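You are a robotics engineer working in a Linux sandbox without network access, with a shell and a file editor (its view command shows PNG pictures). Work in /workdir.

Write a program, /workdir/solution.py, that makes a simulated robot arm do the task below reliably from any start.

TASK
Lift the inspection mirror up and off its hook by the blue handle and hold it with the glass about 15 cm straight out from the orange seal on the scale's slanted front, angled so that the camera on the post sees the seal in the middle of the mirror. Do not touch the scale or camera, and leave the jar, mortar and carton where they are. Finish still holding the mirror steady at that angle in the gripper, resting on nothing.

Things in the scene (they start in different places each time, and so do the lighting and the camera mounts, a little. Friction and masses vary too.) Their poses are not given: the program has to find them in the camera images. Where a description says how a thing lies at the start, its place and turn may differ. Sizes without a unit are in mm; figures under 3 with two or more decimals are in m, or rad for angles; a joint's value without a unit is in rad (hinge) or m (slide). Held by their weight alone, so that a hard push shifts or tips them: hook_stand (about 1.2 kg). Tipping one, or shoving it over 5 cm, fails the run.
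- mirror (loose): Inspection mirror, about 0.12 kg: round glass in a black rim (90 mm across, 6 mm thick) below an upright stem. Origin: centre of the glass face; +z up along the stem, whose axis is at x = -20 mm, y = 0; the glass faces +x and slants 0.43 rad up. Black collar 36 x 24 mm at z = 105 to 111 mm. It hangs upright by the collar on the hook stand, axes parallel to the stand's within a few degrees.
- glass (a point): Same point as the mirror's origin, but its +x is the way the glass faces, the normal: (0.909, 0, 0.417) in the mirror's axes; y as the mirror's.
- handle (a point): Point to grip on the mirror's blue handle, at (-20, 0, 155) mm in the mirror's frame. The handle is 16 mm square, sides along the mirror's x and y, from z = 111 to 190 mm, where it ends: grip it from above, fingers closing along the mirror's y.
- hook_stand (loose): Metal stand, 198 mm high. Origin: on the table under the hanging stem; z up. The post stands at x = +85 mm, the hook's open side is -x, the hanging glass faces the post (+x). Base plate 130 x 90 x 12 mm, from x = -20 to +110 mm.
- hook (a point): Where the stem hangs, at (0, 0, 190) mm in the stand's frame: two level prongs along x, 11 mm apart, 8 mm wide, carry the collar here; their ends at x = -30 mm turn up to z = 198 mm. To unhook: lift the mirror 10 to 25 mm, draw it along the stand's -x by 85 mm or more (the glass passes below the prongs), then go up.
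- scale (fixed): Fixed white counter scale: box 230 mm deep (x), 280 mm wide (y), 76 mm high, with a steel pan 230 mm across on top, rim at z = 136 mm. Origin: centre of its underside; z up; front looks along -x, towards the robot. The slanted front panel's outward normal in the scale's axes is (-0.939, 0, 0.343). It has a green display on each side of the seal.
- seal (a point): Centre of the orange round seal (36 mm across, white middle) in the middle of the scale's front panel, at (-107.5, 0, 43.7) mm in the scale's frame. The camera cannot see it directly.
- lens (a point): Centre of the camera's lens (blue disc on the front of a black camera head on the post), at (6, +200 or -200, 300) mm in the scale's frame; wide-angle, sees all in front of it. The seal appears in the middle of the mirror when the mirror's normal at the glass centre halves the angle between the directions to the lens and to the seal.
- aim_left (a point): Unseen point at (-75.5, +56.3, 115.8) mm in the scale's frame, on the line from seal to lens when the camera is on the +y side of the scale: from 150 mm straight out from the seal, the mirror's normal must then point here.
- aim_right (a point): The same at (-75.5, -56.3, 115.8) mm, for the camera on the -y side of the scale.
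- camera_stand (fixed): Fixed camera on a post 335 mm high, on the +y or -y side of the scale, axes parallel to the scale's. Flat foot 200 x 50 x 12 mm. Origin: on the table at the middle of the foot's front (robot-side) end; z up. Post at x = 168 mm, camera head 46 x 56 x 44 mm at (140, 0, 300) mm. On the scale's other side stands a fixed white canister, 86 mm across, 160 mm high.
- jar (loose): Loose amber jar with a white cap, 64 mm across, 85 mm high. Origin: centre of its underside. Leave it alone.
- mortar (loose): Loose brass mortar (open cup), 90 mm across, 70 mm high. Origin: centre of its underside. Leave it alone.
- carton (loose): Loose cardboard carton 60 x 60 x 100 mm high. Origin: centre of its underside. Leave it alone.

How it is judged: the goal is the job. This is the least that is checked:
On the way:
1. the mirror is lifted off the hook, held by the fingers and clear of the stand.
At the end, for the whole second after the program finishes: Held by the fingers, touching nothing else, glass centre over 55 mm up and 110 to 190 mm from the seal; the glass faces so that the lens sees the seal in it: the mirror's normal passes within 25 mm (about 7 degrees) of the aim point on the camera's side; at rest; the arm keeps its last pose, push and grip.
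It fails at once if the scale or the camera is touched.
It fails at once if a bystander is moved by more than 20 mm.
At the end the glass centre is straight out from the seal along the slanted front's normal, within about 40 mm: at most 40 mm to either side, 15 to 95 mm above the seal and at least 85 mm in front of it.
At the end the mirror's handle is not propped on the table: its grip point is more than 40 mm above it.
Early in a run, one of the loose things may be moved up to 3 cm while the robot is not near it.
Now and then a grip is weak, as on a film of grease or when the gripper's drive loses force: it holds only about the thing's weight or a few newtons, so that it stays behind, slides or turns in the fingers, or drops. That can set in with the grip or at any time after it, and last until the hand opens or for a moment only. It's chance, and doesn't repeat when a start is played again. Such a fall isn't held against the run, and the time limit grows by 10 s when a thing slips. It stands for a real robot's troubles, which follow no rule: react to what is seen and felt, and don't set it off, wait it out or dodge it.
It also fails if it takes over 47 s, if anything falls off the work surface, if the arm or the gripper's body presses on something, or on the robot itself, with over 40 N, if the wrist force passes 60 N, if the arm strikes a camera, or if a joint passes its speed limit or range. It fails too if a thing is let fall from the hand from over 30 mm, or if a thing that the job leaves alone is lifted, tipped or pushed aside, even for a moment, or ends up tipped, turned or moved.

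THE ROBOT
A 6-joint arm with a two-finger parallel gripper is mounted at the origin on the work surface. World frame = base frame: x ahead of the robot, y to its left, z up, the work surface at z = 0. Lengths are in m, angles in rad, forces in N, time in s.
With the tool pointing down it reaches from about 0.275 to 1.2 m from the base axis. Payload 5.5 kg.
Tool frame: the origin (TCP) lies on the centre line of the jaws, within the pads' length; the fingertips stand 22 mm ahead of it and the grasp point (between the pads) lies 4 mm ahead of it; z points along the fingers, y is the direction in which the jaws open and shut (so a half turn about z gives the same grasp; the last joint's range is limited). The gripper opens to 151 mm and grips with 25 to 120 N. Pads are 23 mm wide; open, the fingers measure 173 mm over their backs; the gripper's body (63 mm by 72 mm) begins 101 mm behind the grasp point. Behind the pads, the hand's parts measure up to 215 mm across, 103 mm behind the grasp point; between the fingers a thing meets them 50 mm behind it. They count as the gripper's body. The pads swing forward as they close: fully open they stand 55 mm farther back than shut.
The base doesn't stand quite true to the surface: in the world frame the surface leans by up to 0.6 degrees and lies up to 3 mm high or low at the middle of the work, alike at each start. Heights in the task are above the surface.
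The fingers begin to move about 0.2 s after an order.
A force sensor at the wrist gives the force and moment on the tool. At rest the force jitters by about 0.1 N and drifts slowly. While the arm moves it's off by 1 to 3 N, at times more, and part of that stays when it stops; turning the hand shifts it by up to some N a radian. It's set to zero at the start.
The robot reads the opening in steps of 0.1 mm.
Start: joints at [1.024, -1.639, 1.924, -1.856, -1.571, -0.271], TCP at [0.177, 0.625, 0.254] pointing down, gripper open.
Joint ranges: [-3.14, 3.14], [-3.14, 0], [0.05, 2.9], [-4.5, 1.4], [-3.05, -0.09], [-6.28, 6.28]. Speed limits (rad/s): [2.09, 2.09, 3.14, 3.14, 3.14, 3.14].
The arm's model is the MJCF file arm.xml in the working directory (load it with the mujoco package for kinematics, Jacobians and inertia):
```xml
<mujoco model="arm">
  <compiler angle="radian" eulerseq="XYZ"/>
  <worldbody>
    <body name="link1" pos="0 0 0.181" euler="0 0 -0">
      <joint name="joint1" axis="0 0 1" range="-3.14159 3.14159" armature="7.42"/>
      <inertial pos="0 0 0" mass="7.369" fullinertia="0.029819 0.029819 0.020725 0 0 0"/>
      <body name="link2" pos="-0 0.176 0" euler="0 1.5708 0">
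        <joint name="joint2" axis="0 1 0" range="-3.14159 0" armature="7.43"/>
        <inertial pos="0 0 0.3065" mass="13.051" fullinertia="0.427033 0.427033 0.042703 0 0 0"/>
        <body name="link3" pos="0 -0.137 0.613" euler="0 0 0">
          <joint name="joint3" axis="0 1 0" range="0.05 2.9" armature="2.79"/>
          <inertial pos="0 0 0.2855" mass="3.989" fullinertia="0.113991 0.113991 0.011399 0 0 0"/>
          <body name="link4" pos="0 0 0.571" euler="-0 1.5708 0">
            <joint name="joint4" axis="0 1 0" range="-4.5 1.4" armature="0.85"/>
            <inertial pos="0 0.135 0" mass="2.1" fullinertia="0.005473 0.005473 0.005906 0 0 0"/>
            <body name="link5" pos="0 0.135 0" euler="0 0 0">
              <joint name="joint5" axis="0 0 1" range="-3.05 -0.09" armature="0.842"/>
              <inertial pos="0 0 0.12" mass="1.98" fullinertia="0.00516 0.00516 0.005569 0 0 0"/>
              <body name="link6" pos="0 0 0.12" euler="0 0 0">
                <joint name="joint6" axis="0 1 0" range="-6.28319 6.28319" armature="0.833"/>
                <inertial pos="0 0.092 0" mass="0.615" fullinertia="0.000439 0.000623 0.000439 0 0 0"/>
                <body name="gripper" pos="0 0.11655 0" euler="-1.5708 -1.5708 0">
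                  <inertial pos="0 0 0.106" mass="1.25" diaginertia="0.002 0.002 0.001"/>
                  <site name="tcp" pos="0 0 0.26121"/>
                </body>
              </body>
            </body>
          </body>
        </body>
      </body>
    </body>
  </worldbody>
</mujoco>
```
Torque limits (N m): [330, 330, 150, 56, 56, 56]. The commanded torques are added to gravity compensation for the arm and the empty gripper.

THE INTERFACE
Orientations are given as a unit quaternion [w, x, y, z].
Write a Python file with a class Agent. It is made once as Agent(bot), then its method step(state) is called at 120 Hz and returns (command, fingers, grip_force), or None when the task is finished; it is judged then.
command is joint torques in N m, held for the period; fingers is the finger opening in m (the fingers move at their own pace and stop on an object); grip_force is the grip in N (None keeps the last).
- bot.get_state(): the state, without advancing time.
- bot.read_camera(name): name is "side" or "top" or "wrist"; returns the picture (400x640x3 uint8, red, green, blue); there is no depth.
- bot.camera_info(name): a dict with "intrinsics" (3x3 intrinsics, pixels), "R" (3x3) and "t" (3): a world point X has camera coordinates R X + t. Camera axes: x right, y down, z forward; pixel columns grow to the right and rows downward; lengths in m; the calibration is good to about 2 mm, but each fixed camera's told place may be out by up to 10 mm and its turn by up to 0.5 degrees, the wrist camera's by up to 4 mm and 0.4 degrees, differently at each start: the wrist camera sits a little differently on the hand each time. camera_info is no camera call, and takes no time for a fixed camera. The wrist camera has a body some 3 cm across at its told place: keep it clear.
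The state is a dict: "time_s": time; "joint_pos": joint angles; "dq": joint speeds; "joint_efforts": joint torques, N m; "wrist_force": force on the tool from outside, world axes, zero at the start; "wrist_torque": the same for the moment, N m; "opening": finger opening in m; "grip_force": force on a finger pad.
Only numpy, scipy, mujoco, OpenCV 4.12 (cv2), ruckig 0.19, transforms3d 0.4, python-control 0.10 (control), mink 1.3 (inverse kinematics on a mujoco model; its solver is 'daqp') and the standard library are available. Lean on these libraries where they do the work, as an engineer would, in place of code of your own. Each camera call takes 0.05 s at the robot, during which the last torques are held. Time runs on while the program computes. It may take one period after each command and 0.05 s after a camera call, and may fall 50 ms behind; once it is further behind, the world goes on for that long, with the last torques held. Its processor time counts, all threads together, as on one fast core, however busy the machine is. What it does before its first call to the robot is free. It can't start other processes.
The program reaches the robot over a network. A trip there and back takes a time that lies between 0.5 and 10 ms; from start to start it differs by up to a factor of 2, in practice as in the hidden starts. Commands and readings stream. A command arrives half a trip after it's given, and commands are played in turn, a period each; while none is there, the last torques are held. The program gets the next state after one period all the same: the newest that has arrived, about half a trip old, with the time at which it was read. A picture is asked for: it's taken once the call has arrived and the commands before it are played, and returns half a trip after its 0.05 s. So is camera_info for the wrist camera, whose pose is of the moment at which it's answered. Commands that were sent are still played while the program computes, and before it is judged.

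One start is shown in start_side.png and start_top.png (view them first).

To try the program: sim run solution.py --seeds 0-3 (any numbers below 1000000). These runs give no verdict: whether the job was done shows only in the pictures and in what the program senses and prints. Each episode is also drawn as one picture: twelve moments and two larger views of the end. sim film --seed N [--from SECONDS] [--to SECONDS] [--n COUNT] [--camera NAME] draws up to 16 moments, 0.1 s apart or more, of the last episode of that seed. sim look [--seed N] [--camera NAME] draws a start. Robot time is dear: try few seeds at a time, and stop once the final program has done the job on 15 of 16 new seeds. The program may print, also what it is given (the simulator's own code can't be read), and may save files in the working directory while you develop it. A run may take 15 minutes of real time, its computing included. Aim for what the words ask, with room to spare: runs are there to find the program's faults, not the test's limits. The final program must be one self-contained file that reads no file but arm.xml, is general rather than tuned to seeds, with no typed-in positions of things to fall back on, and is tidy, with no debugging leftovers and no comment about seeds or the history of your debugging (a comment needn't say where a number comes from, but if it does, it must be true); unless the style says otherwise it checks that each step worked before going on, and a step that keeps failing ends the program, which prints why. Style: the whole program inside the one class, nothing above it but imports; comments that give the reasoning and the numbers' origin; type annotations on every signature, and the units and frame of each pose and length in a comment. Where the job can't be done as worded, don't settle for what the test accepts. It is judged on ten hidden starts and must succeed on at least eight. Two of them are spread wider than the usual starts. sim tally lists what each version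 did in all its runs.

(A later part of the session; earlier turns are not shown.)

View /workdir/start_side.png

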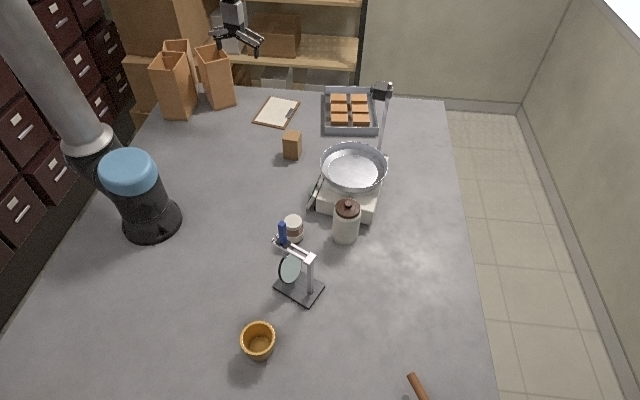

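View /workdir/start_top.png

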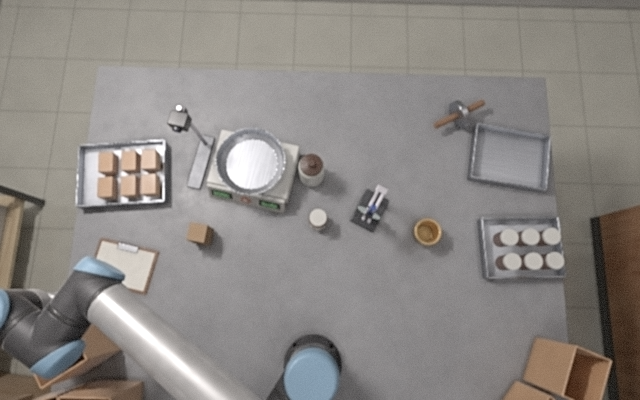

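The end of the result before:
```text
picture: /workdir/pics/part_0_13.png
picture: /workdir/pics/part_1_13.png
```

```bash
cd /workdir; cat > dev/legs.py <<'E'
import pickle,numpy as np,glob,sys
for f in sorted(glob.glob('dev/r_*.pkl')):
    if len(sys.argv)>1 and not any(a in f for a in sys.argv[1:]): continue
    L=pickle.load(open(f,'rb'))['log']; mv=np.r_[False,np.abs(np.diff(L[:,1:7],axis=0)).max(1)>1e-9,False]
    e=np.flatnonzero(np.diff(mv.astype(int))); out=[]
    for a,b in zip(e[::2],e[1::2]):
        p=np.zeros(3);m=0
        for r in L[a:b+1]: p+=.3*(r[13:16]-L[a,13:16]-p);m=max(m,np.linalg.norm(p))
        out.append(f'{L[a,0]:.0f}:{m:.1f}')
    print(f[6:14],' '.join(out))
E
python dev/legs.py
```

```text
07c28e32 0:3.6 3:4.0 4:3.1 7:0.8 7:1.9 10:0.8 11:0.9 12:2.6 14:2.0 16:12.5 17:1.3 19:1.4 20:2.6 21:2.1
0c4ae914 0:2.9 3:3.3 4:2.1 7:1.1 7:1.4 10:12.0 11:1.2 13:1.7 14:0.7 15:0.3 15:2.3 18:1.7 20:0.2 21:1.1 22:1.1 24:0.9 25:2.6 27:1.4 30:12.5 31:1.6 32:2.2 34:0.5 34:2.7 36:1.5
0ee4711e 0:2.4 1:4.6 3:4.3 4:2.7 7:0.9 7:1.3 10:8.6 11:1.3 12:1.8 14:3.1 16:1.7
1c40e044 0:3.7 1:3.3 3:3.8 4:2.1 7:1.2 8:1.9 10:10.4 11:1.2 12:1.8 14:2.2 18:1.7
2d30867b 0:3.8 1:3.8 3:3.3 4:3.7 7:1.3 8:1.2 10:9.7 11:1.3 13:2.3 14:3.0 16:2.0
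2dc5c4dc 0:3.2 1:3.4 3:4.3 5:3.2 7:1.7 8:1.3 10:9.1 11:1.1 13:1.4 14:2.6 16:2.2
4c247202 0:2.7 1:4.8 3:4.0 4:3.3 7:0.8 8:1.5 10:8.2 11:1.2 13:1.8 14:2.5 16:2.1
4d79cb8e 0:2.7 1:4.7 3:4.3 4:3.1 7:0.9 8:1.5 10:8.7 11:1.2 13:1.6 14:2.4 18:2.2
594c7602 0:3.2 3:3.5 5:3.0 7:0.7 8:2.0 10:11.6 11:1.1 13:1.8 14:2.6 15:1.5
623fcfe7 0:2.9 1:6.1 3:4.0 4:5.4 7:1.3 7:1.7 10:9.0 11:1.0 12:1.7 14:2.6 15:2.0
690f8ac7 0:3.2 1:4.6 3:4.1 4:4.1 7:1.3 8:1.9 10:9.5 11:1.4 12:1.6 14:2.5 18:2.2
6dfc1545 0:3.4 1:2.7 3:3.1 4:2.6 7:1.2 8:1.8 10:9.6 11:1.2 12:1.9 14:3.3 18:1.5
78df9e72 0:2.9 1:5.8 3:4.1 4:6.8 7:1.2 8:1.8 10:8.7 11:1.3 12:1.7 14:2.9 18:2.3
7a84624c 0:3.5 1:2.8 3:3.0 4:2.6 7:1.0 8:1.8 10:9.2 11:1.3 12:1.6 14:3.3 16:1.8
922038da 0:2.8 1:5.0 3:3.5 5:5.5 7:1.4 8:1.5 10:8.9 11:1.3 13:1.6 14:2.5 16:2.0
9f36095a 0:3.1 1:4.6 3:4.3 4:3.8 7:1.0 8:2.2 10:9.5 11:1.2 12:1.7 14:2.7 16:2.1
ab0b1998 0:3.1 1:5.3 3:4.2 4:7.0 7:1.3 8:1.7 10:8.0 10:4.0 12:2.0 13:3.0 15:1.9
b9f65715 0:3.5 3:3.7 4:2.7 7:1.3 7:1.6 10:11.2 11:1.4 13:1.6 13:2.9 15:1.8
c609188d 0:4.0 1:4.4 3:3.5 4:4.0 7:0.8 7:1.1 9:9.4 11:1.3 12:1.6 13:3.1 15:2.0
cd440b56 0:3.5 1:3.3 3:3.9 4:1.5 7:1.1 8:1.9 10:9.6 11:1.1 13:2.0 14:2.1 16:1.9
e15cde55 0:2.7 1:5.0 3:3.3 5:5.4 7:1.3 8:1.5 10:5.3 11:1.2 13:1.6 14:2.3 18:2.4
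```

View /workdir/pics/part_1_13.png

```bash
cd /workdir; sed 's/GUARD = 6.0/GUARD = 12.0/' solution.py > dev/s2.py; cat dev/s2.py dev/wrap.txt > devsol.py; sim run devsol.py --seeds 13 | cut -c1-200; f=$(ls -t dev/r_*.pkl | head -1); python dev/legs.py $f; python -c "
import pickle,numpy as np
np.set_printoptions(precision=2,suppress=True,linewidth=170)
L=pickle.load(open('$f','rb'))['log']
for r in L[L[:,0]>14][::12]: print(round(r[0],2),r[7:13],r[13:19])"
```

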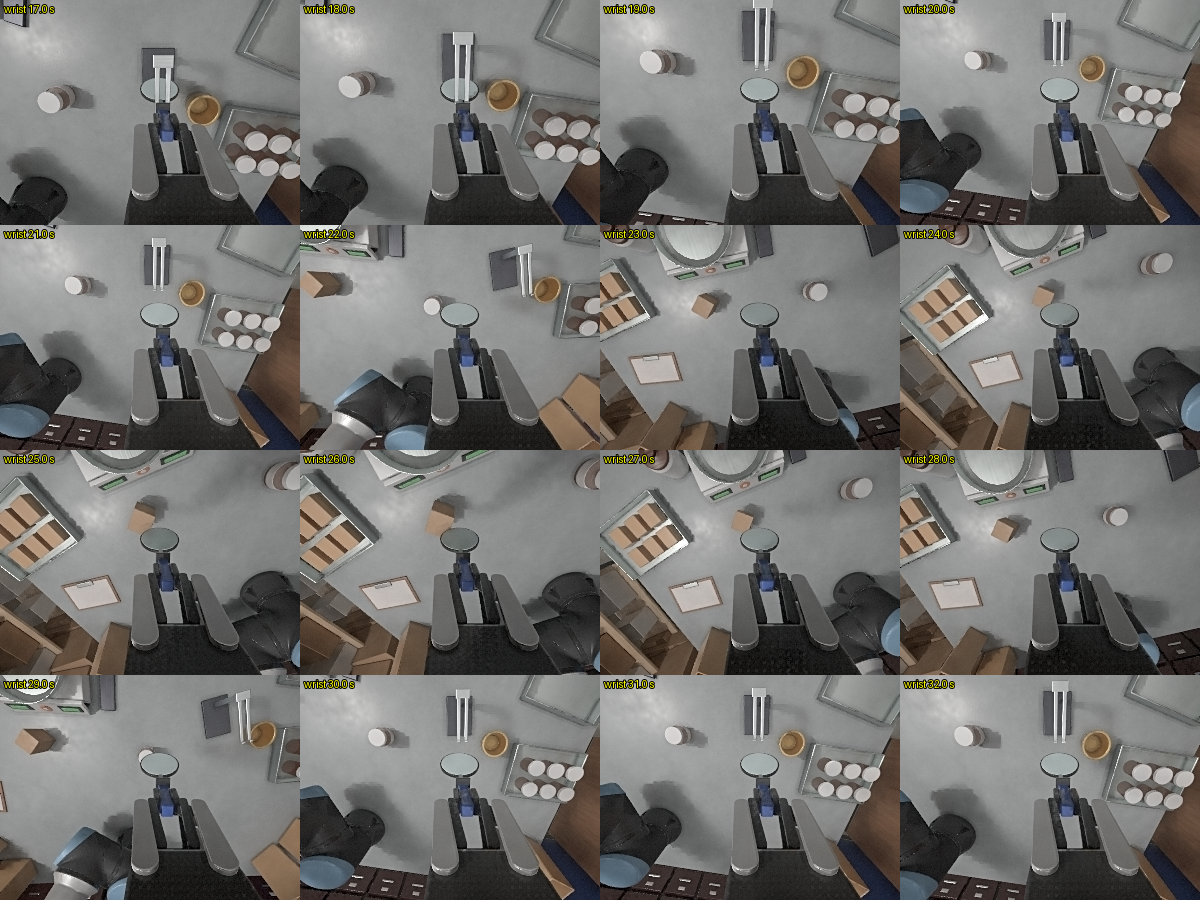

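```text
seed 13: stopped at 47.00 s: out of time (47.0 s)
  peaks (forces smoothed over 0.04 s; joint_speed as a share of its limit): {'wrist_N': 14.74, 'joint_speed': 0.7}
  printed:
    2.96 side [ 20. 880.] sup [] op 0.1509 0 [ 0.9 -1.3  0.3]
    7.03 stand [-1.1 -0.5  1.2 -6.5  0.6 46.4 -0.2 -0.  -0.  -0.4  0.1 -4.5 -1.2  0.4  0.7 -2.  -2.2 -0.2] sup [0.73, 0.86, 0.86, 0.63, 1.0, 1.0, 0.52, 0.83, 0.93] op 0.0360 0 [ 1.3  1.1 -0.1]
    7.03 aim [-248.3   10.    95.2    0.9] sup [] op 0.0360 0 [ 1.3  1.1 -0.1]
    7.77 hook [  0.1   0.2   0.   -0.1   0.  -11.5   1.7  -0.3  -0.   -1.9  -0.7  15.4] sup [0.74, 1.0, 1.0, 0.89, 0.93] op 0.0360 0 [ 1.3  1.2 -0.2]
    10.27 hold [0.2 0.3 0.3 1.1 5.7 1.3] sup [0.86, 0.57] op 0.0132 81 [0.1 2.5 9.9] moved 0.5
    The mirror met something: hanging it up again.
    31.60 hook [-0.1 -0.   0.  -0.  -0.   3.1  1.7  0.3 -0.  -2.1 -2.2  4.6] sup [0.75, 1.0, 1.0, 0.93, 0.93] op 0.0360 0 [ 1.2  1.  -0.3]
    The mirror met something: hanging it up again.
seed 13 drawn, picture: /workdir/pics/film_30_13.png
1 run
0c4ae914 0:2.9 3:3.3 4:2.1 7:1.1 7:1.4 10:12.0 11:1.2 13:1.7 14:0.7 15:0.3 15:2.3 18:1.7 20:0.2 21:1.1 22:1.1 24:0.9 25:2.6 27:1.4 30:12.5 31:1.6 32:2.2 34:0.5 34:2.7 36:1.5
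14.01 [-1.02 -2.08  1.92 -1.42 -1.57 -0.91] [ 0.27  0.78 -1.15 -0.03  0.03  0.01]
14.11 [-1.02 -2.08  1.92 -1.42 -1.57 -0.91] [ 0.47  0.92 -1.12 -0.04  0.04  0.  ]
14.21 [-1.03 -2.08  1.92 -1.42 -1.57 -0.91] [ 0.77  0.79 -1.22 -0.05  0.04  0.  ]
14.31 [-1.03 -2.08  1.92 -1.41 -1.56 -0.92] [-0.05  0.73 -0.78 -0.03  0.05  0.  ]
14.41 [-1.03 -2.08  1.92 -1.41 -1.56 -0.92] [ 0.35  0.85 -0.65 -0.04  0.05  0.01]
14.51 [-1.03 -2.08  1.91 -1.41 -1.56 -0.92] [ 0.1   0.96 -0.95 -0.02  0.06  0.01]
14.61 [-1.03 -2.08  1.91 -1.41 -1.56 -0.92] [ 0.19  0.81 -0.74 -0.02  0.05 -0.  ]
14.76 [-1.03 -2.08  1.91 -1.41 -1.56 -0.92] [ 0.42  0.6  -1.01 -0.05  0.06  0.01]
14.86 [-1.03 -2.08  1.91 -1.41 -1.56 -0.92] [ 0.01  0.73 -0.85 -0.03  0.06 -0.01]
14.96 [-1.03 -2.08  1.91 -1.41 -1.56 -0.92] [ 0.16  0.93 -0.96 -0.03  0.07 -0.  ]
15.06 [-1.03 -2.08  1.91 -1.41 -1.56 -0.92] [ 0.12  0.97 -0.91 -0.04  0.06  0.  ]
15.16 [-1.03 -2.08  1.91 -1.41 -1.56 -0.92] [ 0.33  0.81 -0.87 -0.02  0.03  0.  ]
15.26 [-1.03 -2.08  1.91 -1.41 -1.56 -0.92] [ 0.03  0.96 -0.9  -0.02  0.05  0.01]
15.36 [-1.03 -2.08  1.91 -1.41 -1.56 -0.92] [ 0.25  0.66 -1.34 -0.03  0.04  0.  ]
15.51 [-1.03 -2.08  1.92 -1.41 -1.56 -0.92] [-0.19  0.38 -1.19 -0.17  0.09  0.01]
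15.61 [-1.02 -2.08  1.92 -1.41 -1.56 -0.91] [-0.05 -0.64 -0.64 -0.36  0.12  0.01]
15.71 [-1.   -2.09  1.92 -1.41 -1.56 -0.88] [-0.27 -1.72 -1.32 -0.36  0.11  0.01]
15.81 [-0.96 -2.11  1.93 -1.4  -1.56 -0.82] [-0.54 -0.78 -1.74 -0.3   0.09  0.01]
15.91 [-0.9  -2.12  1.93 -1.39 -1.56 -0.74] [-0.08  0.81 -0.67 -0.11  0.06  0.01]
16.01 [-0.84 -2.14  1.94 -1.38 -1.56 -0.65] [ 1.43  1.19 -0.45 -0.03  0.05  0.01]
16.11 [-0.77 -2.14  1.94 -1.38 -1.57 -0.55] [ 1.29  0.95 -0.64 -0.01  0.05  0.  ]
16.21 [-0.69 -2.15  1.95 -1.38 -1.57 -0.45] [ 0.91  0.63  0.25 -0.03  0.05  0.  ]
16.31 [-0.62 -2.15  1.95 -1.38 -1.57 -0.35] [-0.41  0.67 -0.23 -0.04  0.06  0.  ]
16.41 [-0.53 -2.14  1.94 -1.38 -1.57 -0.25] [ 1.21  1.09 -1.39 -0.03  0.06  0.  ]
16.51 [-0.45 -2.14  1.94 -1.39 -1.57 -0.14] [ 0.5   1.29 -1.11 -0.02  0.06  0.02]
16.61 [-0.37 -2.12  1.93 -1.39 -1.57 -0.03] [ 0.4   2.24 -0.32 -0.01  0.05  0.01]
16.71 [-0.29 -2.11  1.93 -1.4  -1.57  0.07] [ 0.91 -0.46 -0.55 -0.03  0.05  0.02]
16.81 [-0.21 -2.08  1.92 -1.41 -1.57  0.18] [-0.11  1.02 -1.14 -0.03  0.02  0.01]
16.91 [-0.13 -2.06  1.91 -1.43 -1.57  0.28] [ 0.22  1.82 -0.23  0.16  0.02  0.01]
17.01 [-0.07 -2.04  1.9  -1.44 -1.57  0.36] [ 0.54  2.12 -1.14  0.31 -0.    0.01]
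17.11 [-0.03 -2.02  1.89 -1.44 -1.58  0.42] [ 0.54  2.55 -1.04  0.3   0.    0.01]
17.21 [-0.01 -2.02  1.88 -1.45 -1.58  0.44] [ 0.62  2.18 -0.76  0.2  -0.    0.02]
17.31 [-0.01 -2.02  1.88 -1.45 -1.58  0.44] [ 0.27  1.06 -1.01  0.    0.07  0.01]
17.41 [-0.01 -2.02  1.88 -1.45 -1.58  0.44] [ 0.12  0.88 -1.12 -0.02  0.03  0.01]
17.57 [-0.01 -2.02  1.88 -1.45 -1.58  0.44] [ 0.56  1.63 -0.96  0.08  0.04 -0.01]
17.67 [-0.02 -2.02  1.88 -1.45 -1.58  0.43] [ 0.3   2.13 -0.95  0.27 -0.01  0.01]
17.77 [-0.04 -2.03  1.89 -1.44 -1.58  0.4 ] [-0.55  1.83 -1.2   0.24  0.01  0.02]
17.87 [-0.08 -2.04  1.9  -1.43 -1.57  0.34] [-0.49  1.88 -0.93  0.2   0.02  0.01]
17.97 [-0.14 -2.06  1.91 -1.42 -1.57  0.27] [1.45 0.77 0.81 0.01 0.07 0.02]
18.07 [-0.21 -2.08  1.91 -1.41 -1.57  0.18] [-0.41  0.99 -0.83 -0.03  0.07  0.01]
18.17 [-0.27 -2.1   1.92 -1.4  -1.57  0.09] [ 0.81  0.18 -0.99 -0.02  0.07  0.02]
18.27 [-0.34 -2.12  1.93 -1.39 -1.57  0.  ] [ 1.33  0.73 -1.15 -0.05  0.05  0.02]
18.37 [-0.41 -2.13  1.93 -1.38 -1.57 -0.09] [ 1.09  1.5  -1.24 -0.03  0.03  0.  ]
18.47 [-0.48 -2.14  1.94 -1.38 -1.57 -0.17] [ 0.4   1.29 -0.64 -0.04  0.08  0.01]
18.57 [-0.55 -2.14  1.94 -1.37 -1.57 -0.26] [-0.52  0.26  0.17 -0.04  0.05  0.01]
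18.67 [-0.62 -2.15  1.94 -1.37 -1.57 -0.35] [ 0.01  1.09 -1.39 -0.01  0.06  0.  ]
18.77 [-0.68 -2.15  1.94 -1.37 -1.57 -0.44] [-0.    1.36 -0.19 -0.03  0.06  0.02]
18.87 [-0.74 -2.15  1.93 -1.37 -1.57 -0.52] [ 0.43  1.27 -0.74 -0.04  0.05  0.01]
18.97 [-0.8  -2.14  1.93 -1.37 -1.56 -0.6 ] [ 0.9   1.64 -0.56 -0.04  0.05  0.  ]
19.07 [-0.86 -2.13  1.93 -1.38 -1.56 -0.68] [ 0.13  1.15 -0.85 -0.03  0.05  0.01]
19.17 [-0.91 -2.12  1.92 -1.38 -1.56 -0.75] [-0.6   1.46 -1.51 -0.04  0.06  0.01]
19.27 [-0.96 -2.1   1.91 -1.39 -1.56 -0.82] [-0.03 -0.6  -1.9  -0.2   0.09  0.01]
19.37 [-1.   -2.09  1.91 -1.39 -1.56 -0.87] [ 0.18 -0.57 -0.86 -0.32  0.11  0.01]
19.47 [-1.02 -2.08  1.9  -1.4  -1.56 -0.91] [ 0.08 -0.45 -0.85 -0.33  0.12  0.01]
19.57 [-1.03 -2.08  1.9  -1.4  -1.56 -0.92] [-0.21 -0.01 -0.74 -0.19  0.07  0.01]
19.67 [-1.03 -2.08  1.9  -1.4  -1.56 -0.92] [ 0.16  0.81 -0.82 -0.04  0.06  0.02]
19.82 [-1.03 -2.08  1.9  -1.4  -1.56 -0.92] [ 0.34  1.12 -0.75  0.    0.05  0.02]
19.92 [-1.03 -2.08  1.9  -1.4  -1.56 -0.92] [ 0.2   1.04 -1.06 -0.05  0.06  0.01]
20.02 [-1.03 -2.08  1.9  -1.4  -1.56 -0.92] [ 0.    0.88 -1.02 -0.06  0.06  0.01]
20.12 [-1.03 -2.08  1.9  -1.4  -1.56 -0.92] [-0.08  0.97 -0.83 -0.05  0.03  0.02]
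20.22 [-1.03 -2.08  1.9  -1.4  -1.56 -0.92] [ 0.02  0.9  -0.87 -0.04  0.05  0.01]
20.32 [-1.03 -2.08  1.9  -1.4  -1.56 -0.92] [ 0.51  0.94 -0.87 -0.02  0.05  0.01]
20.42 [-1.03 -2.08  1.9  -1.4  -1.56 -0.92] [ 0.23  1.01 -0.96 -0.03  0.04  0.01]
20.57 [-1.03 -2.08  1.9  -1.4  -1.56 -0.92] [ 0.21  0.98 -0.83 -0.05  0.05 -0.  ]
20.67 [-1.03 -2.08  1.9  -1.4  -1.56 -0.92] [ 0.1   0.99 -0.39 -0.06  0.06  0.02]
20.77 [-1.03 -2.08  1.91 -1.4  -1.56 -0.92] [ 0.1   0.57 -0.11 -0.03  0.05  0.02]
20.87 [-1.03 -2.08  1.92 -1.41 -1.56 -0.92] [ 0.02  1.09 -0.17 -0.03  0.04  0.02]
20.97 [-1.03 -2.08  1.93 -1.43 -1.56 -0.92] [ 0.54  1.02 -0.36 -0.03  0.04  0.01]
21.07 [-1.03 -2.09  1.95 -1.44 -1.56 -0.92] [ 0.12  0.98 -0.11 -0.05  0.04  0.02]
21.17 [-1.03 -2.09  1.97 -1.46 -1.56 -0.92] [-0.72  0.87 -0.26 -0.03  0.05  0.02]
21.27 [-1.03 -2.09  1.99 -1.47 -1.56 -0.92] [ 0.18  0.74 -0.34 -0.03  0.06  0.02]
21.37 [-1.03 -2.09  2.01 -1.49 -1.56 -0.92] [-0.35  1.03 -0.62 -0.04  0.04 -0.01]
21.47 [-1.03 -2.09  2.02 -1.51 -1.56 -0.92] [ 0.95  0.62 -0.67 -0.03  0.05  0.01]
21.57 [-1.03 -2.1   2.04 -1.53 -1.56 -0.92] [-0.42  0.28 -1.7  -0.01  0.05  0.  ]
21.67 [-1.03 -2.1   2.06 -1.54 -1.56 -0.92] [ 0.24 -0.05 -0.23 -0.02  0.05  0.01]
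21.77 [-1.03 -2.1   2.08 -1.56 -1.56 -0.92] [-0.36  0.6  -1.02 -0.01  0.05  0.  ]
21.87 [-1.03 -2.1   2.1  -1.58 -1.56 -0.92] [ 0.08  0.67 -0.87 -0.02  0.07  0.01]
21.97 [-1.03 -2.1   2.11 -1.59 -1.56 -0.92] [ 0.44  1.9  -0.71 -0.    0.06  0.  ]
22.07 [-1.03 -2.1   2.12 -1.6  -1.56 -0.92] [ 0.44  0.75 -1.5  -0.01  0.05  0.01]
22.17 [-1.03 -2.1   2.12 -1.61 -1.56 -0.92] [ 0.28  0.96 -1.07 -0.02  0.06  0.01]
22.27 [-1.03 -2.1   2.13 -1.61 -1.56 -0.92] [ 0.09  0.93 -0.74 -0.01  0.06  0.01]
22.37 [-1.03 -2.1   2.13 -1.61 -1.56 -0.92] [-0.08  1.03 -0.88 -0.03  0.04  0.01]
22.52 [-1.03 -2.1   2.13 -1.61 -1.56 -0.92] [-0.11  0.72 -0.72 -0.03  0.1   0.01]
22.62 [-1.03 -2.1   2.13 -1.61 -1.56 -0.92] [-0.38  0.93 -0.72 -0.01  0.14  0.01]
22.72 [-1.02 -2.09  2.13 -1.61 -1.56 -0.91] [-0.3   0.62 -1.1  -0.    0.13  0.01]
22.82 [-1.01 -2.08  2.12 -1.62 -1.56 -0.9 ] [-0.06  0.77 -0.96 -0.01  0.12  0.02]
22.92 [-1.   -2.07  2.12 -1.64 -1.56 -0.89] [ 0.28  0.68 -0.73 -0.03  0.06  0.01]
23.02 [-0.98 -2.05  2.12 -1.65 -1.56 -0.87] [ 0.65  0.74 -0.28 -0.02  0.04  0.02]
23.12 [-0.97 -2.04  2.12 -1.66 -1.56 -0.86] [-0.24  1.03 -0.57 -0.03  0.05  0.02]
23.22 [-0.96 -2.03  2.12 -1.67 -1.56 -0.84] [-0.72  1.03 -0.32 -0.05  0.05  0.02]
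23.32 [-0.94 -2.01  2.12 -1.69 -1.56 -0.83] [ 0.37  1.2  -0.32 -0.03  0.04  0.02]
23.42 [-0.93 -2.    2.12 -1.7  -1.56 -0.82] [-0.23  1.44 -0.94 -0.02  0.05  0.  ]
23.52 [-0.92 -1.98  2.11 -1.71 -1.56 -0.81] [ 0.11  0.56 -1.18 -0.02  0.05  0.02]
23.62 [-0.91 -1.97  2.11 -1.72 -1.56 -0.8 ] [ 0.44  0.93 -1.35 -0.03  0.05  0.02]
23.72 [-0.89 -1.95  2.11 -1.73 -1.56 -0.78] [-0.05  0.4  -1.09 -0.03  0.07  0.02]
23.82 [-0.88 -1.94  2.11 -1.75 -1.56 -0.77] [-0.03  0.67 -0.86 -0.03  0.02  0.01]
23.92 [-0.87 -1.93  2.1  -1.76 -1.56 -0.76] [ 0.59  1.13 -0.49 -0.01 -0.04  0.02]
24.02 [-0.87 -1.92  2.1  -1.76 -1.56 -0.76] [ 0.22  0.88 -1.11 -0.03 -0.02  0.01]
24.12 [-0.86 -1.91  2.1  -1.77 -1.56 -0.75] [ 0.16  0.73 -0.83 -0.03 -0.01  0.  ]
24.22 [-0.86 -1.91  2.1  -1.77 -1.56 -0.75] [ 0.13  1.13 -0.77 -0.04  0.03  0.01]
24.32 [-0.86 -1.91  2.1  -1.77 -1.56 -0.75] [ 0.04  0.94 -0.64 -0.05  0.06  0.02]
24.47 [-0.86 -1.91  2.1  -1.77 -1.56 -0.75] [ 0.07  0.77 -0.93 -0.04  0.06  0.01]
24.57 [-0.86 -1.91  2.1  -1.77 -1.56 -0.75] [ 0.3   0.71 -0.76 -0.04  0.05  0.02]
24.67 [-0.86 -1.91  2.1  -1.77 -1.56 -0.75] [ 0.24  1.   -0.32 -0.02  0.05  0.02]
24.77 [-0.86 -1.91  2.11 -1.77 -1.56 -0.75] [ 0.15  1.2  -0.36 -0.02  0.07  0.01]
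24.87 [-0.86 -1.91  2.11 -1.78 -1.56 -0.75] [-0.43  1.21 -0.46 -0.03  0.04  0.01]
24.97 [-0.86 -1.91  2.12 -1.79 -1.56 -0.75] [ 0.3   1.5  -1.21 -0.02  0.03  0.01]
25.07 [-0.86 -1.91  2.12 -1.8  -1.56 -0.75] [-0.46  0.67 -1.42 -0.01  0.05  0.01]
25.17 [-0.86 -1.91  2.12 -1.8  -1.56 -0.75] [ 0.14  1.12 -1.02 -0.05  0.07  0.01]
25.27 [-0.86 -1.91  2.12 -1.8  -1.56 -0.75] [-0.09  1.07 -0.67 -0.03  0.06  0.02]
25.37 [-0.86 -1.91  2.12 -1.8  -1.56 -0.75] [ 0.09  0.83  0.32 -0.02  0.04  0.02]
25.47 [-0.86 -1.91  2.12 -1.8  -1.56 -0.75] [-0.04  0.94 -0.21 -0.03  0.03  0.01]
25.57 [-0.86 -1.91  2.12 -1.79 -1.56 -0.75] [ 0.58  0.67 -1.22 -0.03  0.05  0.02]
25.67 [-0.86 -1.91  2.1  -1.77 -1.56 -0.75] [-0.34  2.02 -1.18 -0.02  0.04  0.02]
25.77 [-0.86 -1.92  2.06 -1.73 -1.56 -0.75] [-0.03  0.02 -2.1  -0.02  0.05  0.01]
25.87 [-0.86 -1.93  2.02 -1.67 -1.56 -0.75] [-0.03  1.48 -0.01 -0.03  0.05 -0.  ]
25.97 [-0.86 -1.93  1.97 -1.62 -1.56 -0.75] [-0.61  0.95  1.66 -0.05  0.05  0.  ]
26.07 [-0.86 -1.93  1.93 -1.58 -1.56 -0.75] [ 0.02  1.43  1.38 -0.01  0.05  0.  ]
26.17 [-0.86 -1.93  1.91 -1.56 -1.56 -0.75] [ 0.78  0.52  2.12 -0.01  0.05  0.01]
26.27 [-0.86 -1.93  1.91 -1.56 -1.56 -0.75] [ 0.1   0.75  0.5  -0.01  0.05  0.  ]
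26.37 [-0.86 -1.93  1.91 -1.56 -1.56 -0.75] [-0.03  0.72 -0.01  0.    0.06  0.  ]
26.47 [-0.86 -1.93  1.91 -1.56 -1.57 -0.75] [-0.    0.44  0.22 -0.03  0.07  0.01]
26.57 [-0.86 -1.93  1.91 -1.56 -1.57 -0.75] [-0.07  0.49 -0.05 -0.04  0.04  0.01]
26.67 [-0.86 -1.92  1.9  -1.55 -1.57 -0.75] [ 0.3   0.94  0.18 -0.05 -0.02  0.  ]
26.77 [-0.86 -1.92  1.9  -1.55 -1.57 -0.75] [ 0.34  0.72  0.45 -0.04 -0.01  0.  ]
26.87 [-0.86 -1.92  1.9  -1.55 -1.57 -0.75] [-0.    0.72  0.09 -0.04 -0.01  0.02]
27.02 [-0.86 -1.92  1.9  -1.55 -1.57 -0.75] [ 0.2   0.77  0.02 -0.05 -0.    0.01]
27.12 [-0.86 -1.92  1.9  -1.55 -1.57 -0.75] [-0.02  1.03  0.82 -0.04  0.02  0.02]
27.22 [-0.86 -1.92  1.91 -1.56 -1.57 -0.75] [-0.43  0.82  1.48 -0.05  0.01 -0.01]
27.32 [-0.86 -1.92  1.92 -1.57 -1.57 -0.75] [ 0.55  0.55  0.9  -0.04  0.01  0.  ]
27.42 [-0.86 -1.92  1.95 -1.6  -1.57 -0.75] [ 0.07  1.25  1.43 -0.04 -0.01  0.01]
27.52 [-0.86 -1.92  1.97 -1.63 -1.57 -0.75] [-0.22  1.07  0.15 -0.02 -0.    0.01]
27.62 [-0.86 -1.92  2.   -1.66 -1.57 -0.75] [-0.74  1.22 -0.56 -0.03  0.02  0.01]
27.72 [-0.86 -1.92  2.03 -1.69 -1.57 -0.76] [-0.53  0.94 -0.52 -0.01  0.    0.01]
27.82 [-0.86 -1.91  2.06 -1.72 -1.57 -0.76] [-0.79  1.    0.22 -0.03  0.02  0.02]
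27.92 [-0.86 -1.91  2.09 -1.75 -1.57 -0.76] [-0.73  0.1   0.72 -0.03 -0.    0.02]
28.02 [-0.86 -1.9   2.11 -1.78 -1.57 -0.76] [ 0.06  0.77 -0.51 -0.01  0.01 -0.  ]
28.12 [-0.86 -1.9   2.13 -1.81 -1.57 -0.77] [ 0.16  0.6  -0.96 -0.03  0.02 -0.  ]
28.22 [-0.86 -1.9   2.14 -1.82 -1.57 -0.77] [ 0.19  0.85 -0.74 -0.01  0.    0.01]
28.32 [-0.86 -1.89  2.14 -1.82 -1.57 -0.77] [ 0.42  0.73  0.11 -0.02  0.01  0.  ]
28.42 [-0.86 -1.89  2.14 -1.82 -1.57 -0.77] [ 0.04  0.96  0.48 -0.    0.01  0.  ]
28.52 [-0.86 -1.89  2.14 -1.82 -1.57 -0.77] [ 0.    0.79  0.27 -0.    0.02  0.01]
28.62 [-0.86 -1.89  2.14 -1.82 -1.57 -0.77] [ 0.1   0.71  0.17 -0.02  0.01 -0.  ]
28.72 [-0.86 -1.89  2.14 -1.82 -1.57 -0.77] [-0.03  0.8   0.25 -0.02  0.02  0.01]
28.82 [-0.86 -1.89  2.14 -1.82 -1.57 -0.77] [-0.2   1.11  0.27  0.01  0.01  0.01]
28.92 [-0.86 -1.89  2.14 -1.82 -1.57 -0.77] [ 0.36  0.6   0.57 -0.05  0.01  0.  ]
29.02 [-0.86 -1.89  2.14 -1.82 -1.57 -0.77] [-0.58  1.38  6.51  0.23  0.39  0.01]
29.12 [-0.86 -1.89  2.14 -1.82 -1.57 -0.77] [-0.06  1.27  3.15 -0.05  0.09  0.  ]
29.22 [-0.86 -1.89  2.14 -1.82 -1.57 -0.77] [-0.87  1.77  6.78  0.32  0.33  0.02]
29.32 [-0.86 -1.89  2.14 -1.82 -1.57 -0.77] [-0.59  1.95  8.54  0.36  0.38  0.  ]
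29.42 [-0.86 -1.89  2.14 -1.82 -1.57 -0.77] [-1.12  2.23 10.27  0.42  0.45  0.  ]
29.58 [-0.86 -1.89  2.14 -1.82 -1.57 -0.77] [-1.45  2.17 11.06  0.42  0.5   0.01]
29.68 [-0.86 -1.89  2.14 -1.82 -1.57 -0.77] [ 0.31  0.18  2.98 -0.26 -0.16  0.01]
29.78 [-0.86 -1.9   2.14 -1.82 -1.57 -0.77] [ 0.14  0.87 -1.37  0.01  0.04  0.01]
29.88 [-0.86 -1.9   2.14 -1.81 -1.57 -0.76] [ 0.12  0.91 -0.96 -0.02  0.03  0.  ]
29.98 [-0.86 -1.9   2.13 -1.8  -1.57 -0.76] [ 0.56  0.49 -0.98 -0.03  0.02 -0.  ]
30.08 [-0.86 -1.9   2.12 -1.8  -1.57 -0.76] [ 0.2   1.14 -0.85 -0.03  0.02  0.01]
30.18 [-0.86 -1.9   2.12 -1.79 -1.57 -0.76] [-0.    1.28 -0.55 -0.06  0.03  0.01]
30.28 [-0.86 -1.9   2.11 -1.79 -1.57 -0.76] [ 0.06  0.86 -1.04 -0.04  0.03  0.01]
30.38 [-0.86 -1.9   2.11 -1.79 -1.57 -0.76] [ 0.04  0.86 -1.05 -0.04  0.02  0.01]
30.52 [-0.86 -1.9   2.11 -1.79 -1.57 -0.76] [ 0.04  0.97 -1.09 -0.04  0.05  0.01]
30.62 [-0.86 -1.9   2.11 -1.79 -1.57 -0.76] [ 0.27  0.68 -1.15 -0.05 -0.04  0.01]
30.72 [-0.86 -1.91  2.12 -1.79 -1.57 -0.76] [ 0.46  1.32 -0.96 -0.03 -0.07  0.01]
30.82 [-0.87 -1.92  2.12 -1.78 -1.57 -0.77] [ 0.69  1.77 -1.57 -0.04 -0.06  0.01]
30.92 [-0.88 -1.93  2.12 -1.77 -1.57 -0.78] [ 0.42  0.15 -1.3  -0.03 -0.05  0.01]
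31.02 [-0.89 -1.95  2.12 -1.75 -1.57 -0.79] [ 0.39  1.04 -0.95 -0.04  0.03 -0.  ]
31.12 [-0.91 -1.97  2.13 -1.74 -1.57 -0.81] [-0.13  0.98 -0.25 -0.01  0.02  0.01]
31.22 [-0.92 -1.98  2.13 -1.72 -1.57 -0.82] [ 1.04  1.41 -0.62 -0.03  0.03  0.01]
31.32 [-0.94 -2.    2.13 -1.71 -1.57 -0.84] [ 0.45  1.37 -0.71 -0.03  0.04 -0.  ]
31.42 [-0.95 -2.02  2.14 -1.69 -1.57 -0.85] [-0.27  0.56 -0.34 -0.03  0.02  0.01]
31.52 [-0.97 -2.04  2.14 -1.68 -1.57 -0.87] [-0.4   0.5  -0.89 -0.04  0.04  0.02]
31.62 [-0.99 -2.06  2.14 -1.66 -1.57 -0.89] [ 0.32  0.61 -0.47 -0.02  0.06  0.  ]
31.72 [-1.   -2.07  2.14 -1.65 -1.57 -0.9 ] [ 0.12  0.59 -0.69 -0.02  0.14  0.01]
31.82 [-1.02 -2.08  2.14 -1.64 -1.57 -0.91] [ 0.02  0.35 -0.47 -0.01  0.15  0.  ]
31.92 [-1.02 -2.09  2.14 -1.63 -1.57 -0.92] [-0.23  0.09 -0.64 -0.01  0.15 -0.  ]
32.02 [-1.02 -2.09  2.14 -1.63 -1.57 -0.92] [-0.09  0.86 -0.62 -0.03  0.05 -0.  ]
32.12 [-1.02 -2.09  2.14 -1.63 -1.57 -0.92] [ 0.13  0.87 -0.74 -0.01  0.03  0.01]
32.28 [-1.02 -2.09  2.14 -1.63 -1.57 -0.92] [ 0.11  0.37 -0.67 -0.02  0.05 -0.  ]
32.38 [-1.02 -2.09  2.14 -1.63 -1.57 -0.92] [-0.1   0.61 -2.2  -0.01  0.04  0.  ]
32.48 [-1.02 -2.09  2.13 -1.62 -1.57 -0.92] [ 0.19  0.29 -1.97 -0.05  0.04  0.01]
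32.58 [-1.02 -2.09  2.11 -1.6  -1.57 -0.92] [-0.23  1.23 -2.62 -0.04  0.05 -0.01]
32.67 [-1.02 -2.09  2.08 -1.56 -1.57 -0.92] [-0.58  1.61 -1.2  -0.03  0.04  0.  ]
32.78 [-1.02 -2.09  2.04 -1.53 -1.57 -0.92] [-0.67  1.08 -1.03 -0.03  0.04  0.02]
32.88 [-1.02 -2.09  2.01 -1.5  -1.57 -0.92] [ 0.57  0.6  -1.49 -0.03  0.04  0.  ]
32.98 [-1.02 -2.08  1.97 -1.46 -1.57 -0.92] [-0.22  0.89  0.21 -0.04  0.03 -0.  ]
33.08 [-1.02 -2.08  1.94 -1.44 -1.57 -0.92] [-0.82  0.49  0.49 -0.04  0.02  0.01]
33.17 [-1.02 -2.08  1.93 -1.42 -1.57 -0.92] [ 0.65  0.9  -0.39 -0.05  0.04  0.01]
33.28 [-1.02 -2.08  1.92 -1.42 -1.57 -0.92] [-0.2   1.04 -0.6  -0.05  0.03  0.01]
33.38 [-1.02 -2.08  1.92 -1.42 -1.57 -0.92] [ 0.22  0.97 -1.23 -0.01  0.04  0.01]
33.52 [-1.02 -2.08  1.92 -1.42 -1.57 -0.92] [ 0.12  0.78 -0.86 -0.03  0.03  0.01]
33.62 [-1.02 -2.08  1.92 -1.42 -1.57 -0.92] [ 0.05  0.98 -1.3  -0.04  0.02  0.01]
33.72 [-1.02 -2.08  1.92 -1.42 -1.57 -0.92] [ 0.05  0.81 -1.09 -0.04  0.03  0.01]
33.83 [-1.02 -2.08  1.92 -1.42 -1.57 -0.92] [-0.03  0.91 -1.15 -0.06  0.02  0.01]
33.92 [-1.02 -2.08  1.92 -1.42 -1.57 -0.92] [-0.02  0.65 -0.94 -0.05  0.04  0.01]
34.02 [-1.02 -2.08  1.92 -1.42 -1.57 -0.92] [ 0.07  0.95 -0.86 -0.03  0.03  0.01]
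34.12 [-1.02 -2.08  1.92 -1.42 -1.57 -0.92] [ 0.02  0.85 -1.03 -0.03  0.03  0.02]
34.28 [-1.02 -2.08  1.92 -1.42 -1.57 -0.92] [ 0.2   0.82 -0.98 -0.05  0.04 -0.  ]
34.38 [-1.02 -2.08  1.92 -1.42 -1.57 -0.92] [-0.21 -0.32 -0.87 -0.25  0.08  0.01]
34.48 [-1.01 -2.08  1.92 -1.42 -1.57 -0.9 ] [-0.34 -0.65 -0.2  -0.37  0.09  0.01]
34.58 [-0.98 -2.09  1.93 -1.41 -1.57 -0.86] [-0.45 -0.6  -0.31 -0.37  0.09  0.  ]
34.67 [-0.93 -2.11  1.94 -1.4  -1.57 -0.79] [ 0.03  1.19 -0.11 -0.21  0.07 -0.  ]
34.78 [-0.87 -2.13  1.94 -1.39 -1.57 -0.7 ] [ 1.58  0.07 -1.24 -0.05  0.04  0.01]
34.88 [-0.8  -2.14  1.95 -1.39 -1.57 -0.61] [ 0.57  0.18 -0.66 -0.03  0.03  0.01]
34.98 [-0.73 -2.14  1.95 -1.38 -1.57 -0.51] [-0.2   0.44 -0.5  -0.04  0.03  0.01]
35.08 [-0.65 -2.15  1.95 -1.38 -1.57 -0.41] [-0.32  0.51 -1.25 -0.03  0.04  0.01]
35.17 [-0.58 -2.14  1.95 -1.38 -1.57 -0.3 ] [-0.46  1.2  -1.26 -0.02  0.05  0.  ]
35.28 [-0.5  -2.14  1.95 -1.39 -1.57 -0.2 ] [-0.72 -0.74 -1.53 -0.04  0.03  0.01]
35.38 [-0.41 -2.13  1.94 -1.39 -1.57 -0.09] [ 0.02  0.01 -1.26 -0.03  0.02  0.01]
35.48 [-0.33 -2.11  1.94 -1.4  -1.57  0.02] [ 1.02  1.01 -0.91 -0.03  0.03  0.02]
35.58 [-0.25 -2.09  1.93 -1.41 -1.57  0.12] [ 0.06  1.77 -1.34 -0.02  0.04 -0.01]
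35.67 [-0.17 -2.07  1.92 -1.42 -1.57  0.22] [-0.16  0.78 -0.31  0.01  0.01  0.02]
35.78 [-0.1  -2.05  1.91 -1.44 -1.57  0.32] [ 0.19  1.26 -1.53  0.23  0.    0.  ]
35.88 [-0.05 -2.03  1.9  -1.44 -1.57  0.39] [ 1.66  3.52 -1.12  0.32 -0.05  0.01]
35.98 [-0.02 -2.02  1.89 -1.45 -1.57  0.43] [ 0.4   3.07 -1.33  0.27 -0.03  0.01]
36.08 [-0.01 -2.01  1.89 -1.45 -1.57  0.44] [ 0.31  1.59 -0.48  0.13  0.01  0.  ]
36.17 [-0.01 -2.01  1.89 -1.45 -1.57  0.44] [ 0.2   0.84 -0.7  -0.03  0.03  0.01]
36.33 [-0.01 -2.01  1.89 -1.45 -1.57  0.44] [ 0.33  1.1  -0.63 -0.03  0.03  0.02]
36.43 [-0.01 -2.01  1.89 -1.45 -1.57  0.44] [ 0.31  1.04 -0.35 -0.01  0.06  0.02]
36.53 [-0.02 -2.01  1.89 -1.45 -1.57  0.44] [-0.02  1.24  0.26 -0.01  0.09  0.01]
36.63 [-0.02 -2.    1.9  -1.45 -1.57  0.43] [-0.26  1.1  -0.51 -0.02  0.05  0.01]
36.73 [-0.03 -1.99  1.91 -1.46 -1.56  0.42] [ 0.47  1.24 -0.42 -0.05 -0.04  0.02]
36.83 [-0.04 -1.98  1.91 -1.46 -1.55  0.41] [ 0.59  1.42 -0.47 -0.12 -0.15  0.01]
36.93 [-0.05 -1.97  1.92 -1.46 -1.54  0.4 ] [ 0.27  1.8  -0.39 -0.16 -0.21  0.02]
37.03 [-0.06 -1.95  1.93 -1.47 -1.54  0.39] [ 0.36  1.92  0.22 -0.18 -0.3   0.02]
37.13 [-0.07 -1.94  1.94 -1.47 -1.53  0.38] [ 1.26  1.92 -0.46 -0.24 -0.35  0.04]
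37.23 [-0.08 -1.92  1.95 -1.48 -1.52  0.37] [ 0.4   1.37 -0.28 -0.27 -0.42  0.02]
37.33 [-0.09 -1.9   1.95 -1.48 -1.52  0.36] [ 1.5   0.37 -0.58 -0.29 -0.48  0.03]
37.43 [-0.09 -1.88  1.96 -1.48 -1.51  0.35] [ 1.01  0.6  -0.89 -0.33 -0.57  0.03]
37.53 [-0.1  -1.87  1.97 -1.49 -1.5   0.34] [-0.18  1.05 -1.18 -0.36 -0.62  0.03]
37.63 [-0.11 -1.85  1.97 -1.49 -1.5   0.34] [ 0.03  1.18 -0.86 -0.39 -0.69  0.03]
37.73 [-0.12 -1.83  1.98 -1.5  -1.49  0.33] [-0.57  1.45 -0.11 -0.39 -0.78  0.03]
37.83 [-0.12 -1.81  1.98 -1.5  -1.49  0.32] [ 0.62 -0.05 -0.45 -0.46 -0.83  0.04]
37.93 [-0.13 -1.79  1.99 -1.51 -1.48  0.31] [ 0.1   0.57 -2.07 -0.51 -0.97  0.02]
38.03 [-0.14 -1.77  1.99 -1.51 -1.48  0.31] [ 0.45  0.14 -1.8  -0.55 -1.05  0.04]
38.13 [-0.14 -1.76  1.99 -1.51 -1.48  0.3 ] [ 0.64  1.24 -1.57 -0.57 -1.08  0.04]
38.23 [-0.14 -1.75  1.99 -1.51 -1.48  0.3 ] [ 0.39  0.76 -1.43 -0.55 -1.06  0.04]
38.33 [-0.14 -1.75  1.99 -1.51 -1.48  0.3 ] [ 0.16  0.88 -0.73 -0.53 -1.01  0.03]
38.48 [-0.14 -1.75  1.99 -1.51 -1.48  0.3 ] [ 0.26  1.15 -0.54 -0.53 -1.01  0.04]
38.58 [-0.14 -1.75  1.99 -1.51 -1.48  0.3 ] [ 0.28  1.02 -0.55 -0.53 -1.02  0.03]
38.68 [-0.14 -1.75  1.99 -1.51 -1.48  0.3 ] [ 0.04  1.02 -0.86 -0.54 -1.02  0.04]
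38.78 [-0.14 -1.75  1.99 -1.51 -1.48  0.3 ] [ 0.33  0.75 -0.55 -0.52 -1.03  0.04]
38.88 [-0.14 -1.75  1.99 -1.51 -1.48  0.3 ] [ 0.19  1.03 -0.64 -0.53 -1.01  0.04]
38.98 [-0.14 -1.75  1.99 -1.51 -1.48  0.3 ] [ 0.15  0.88 -0.69 -0.54 -1.    0.03]
```

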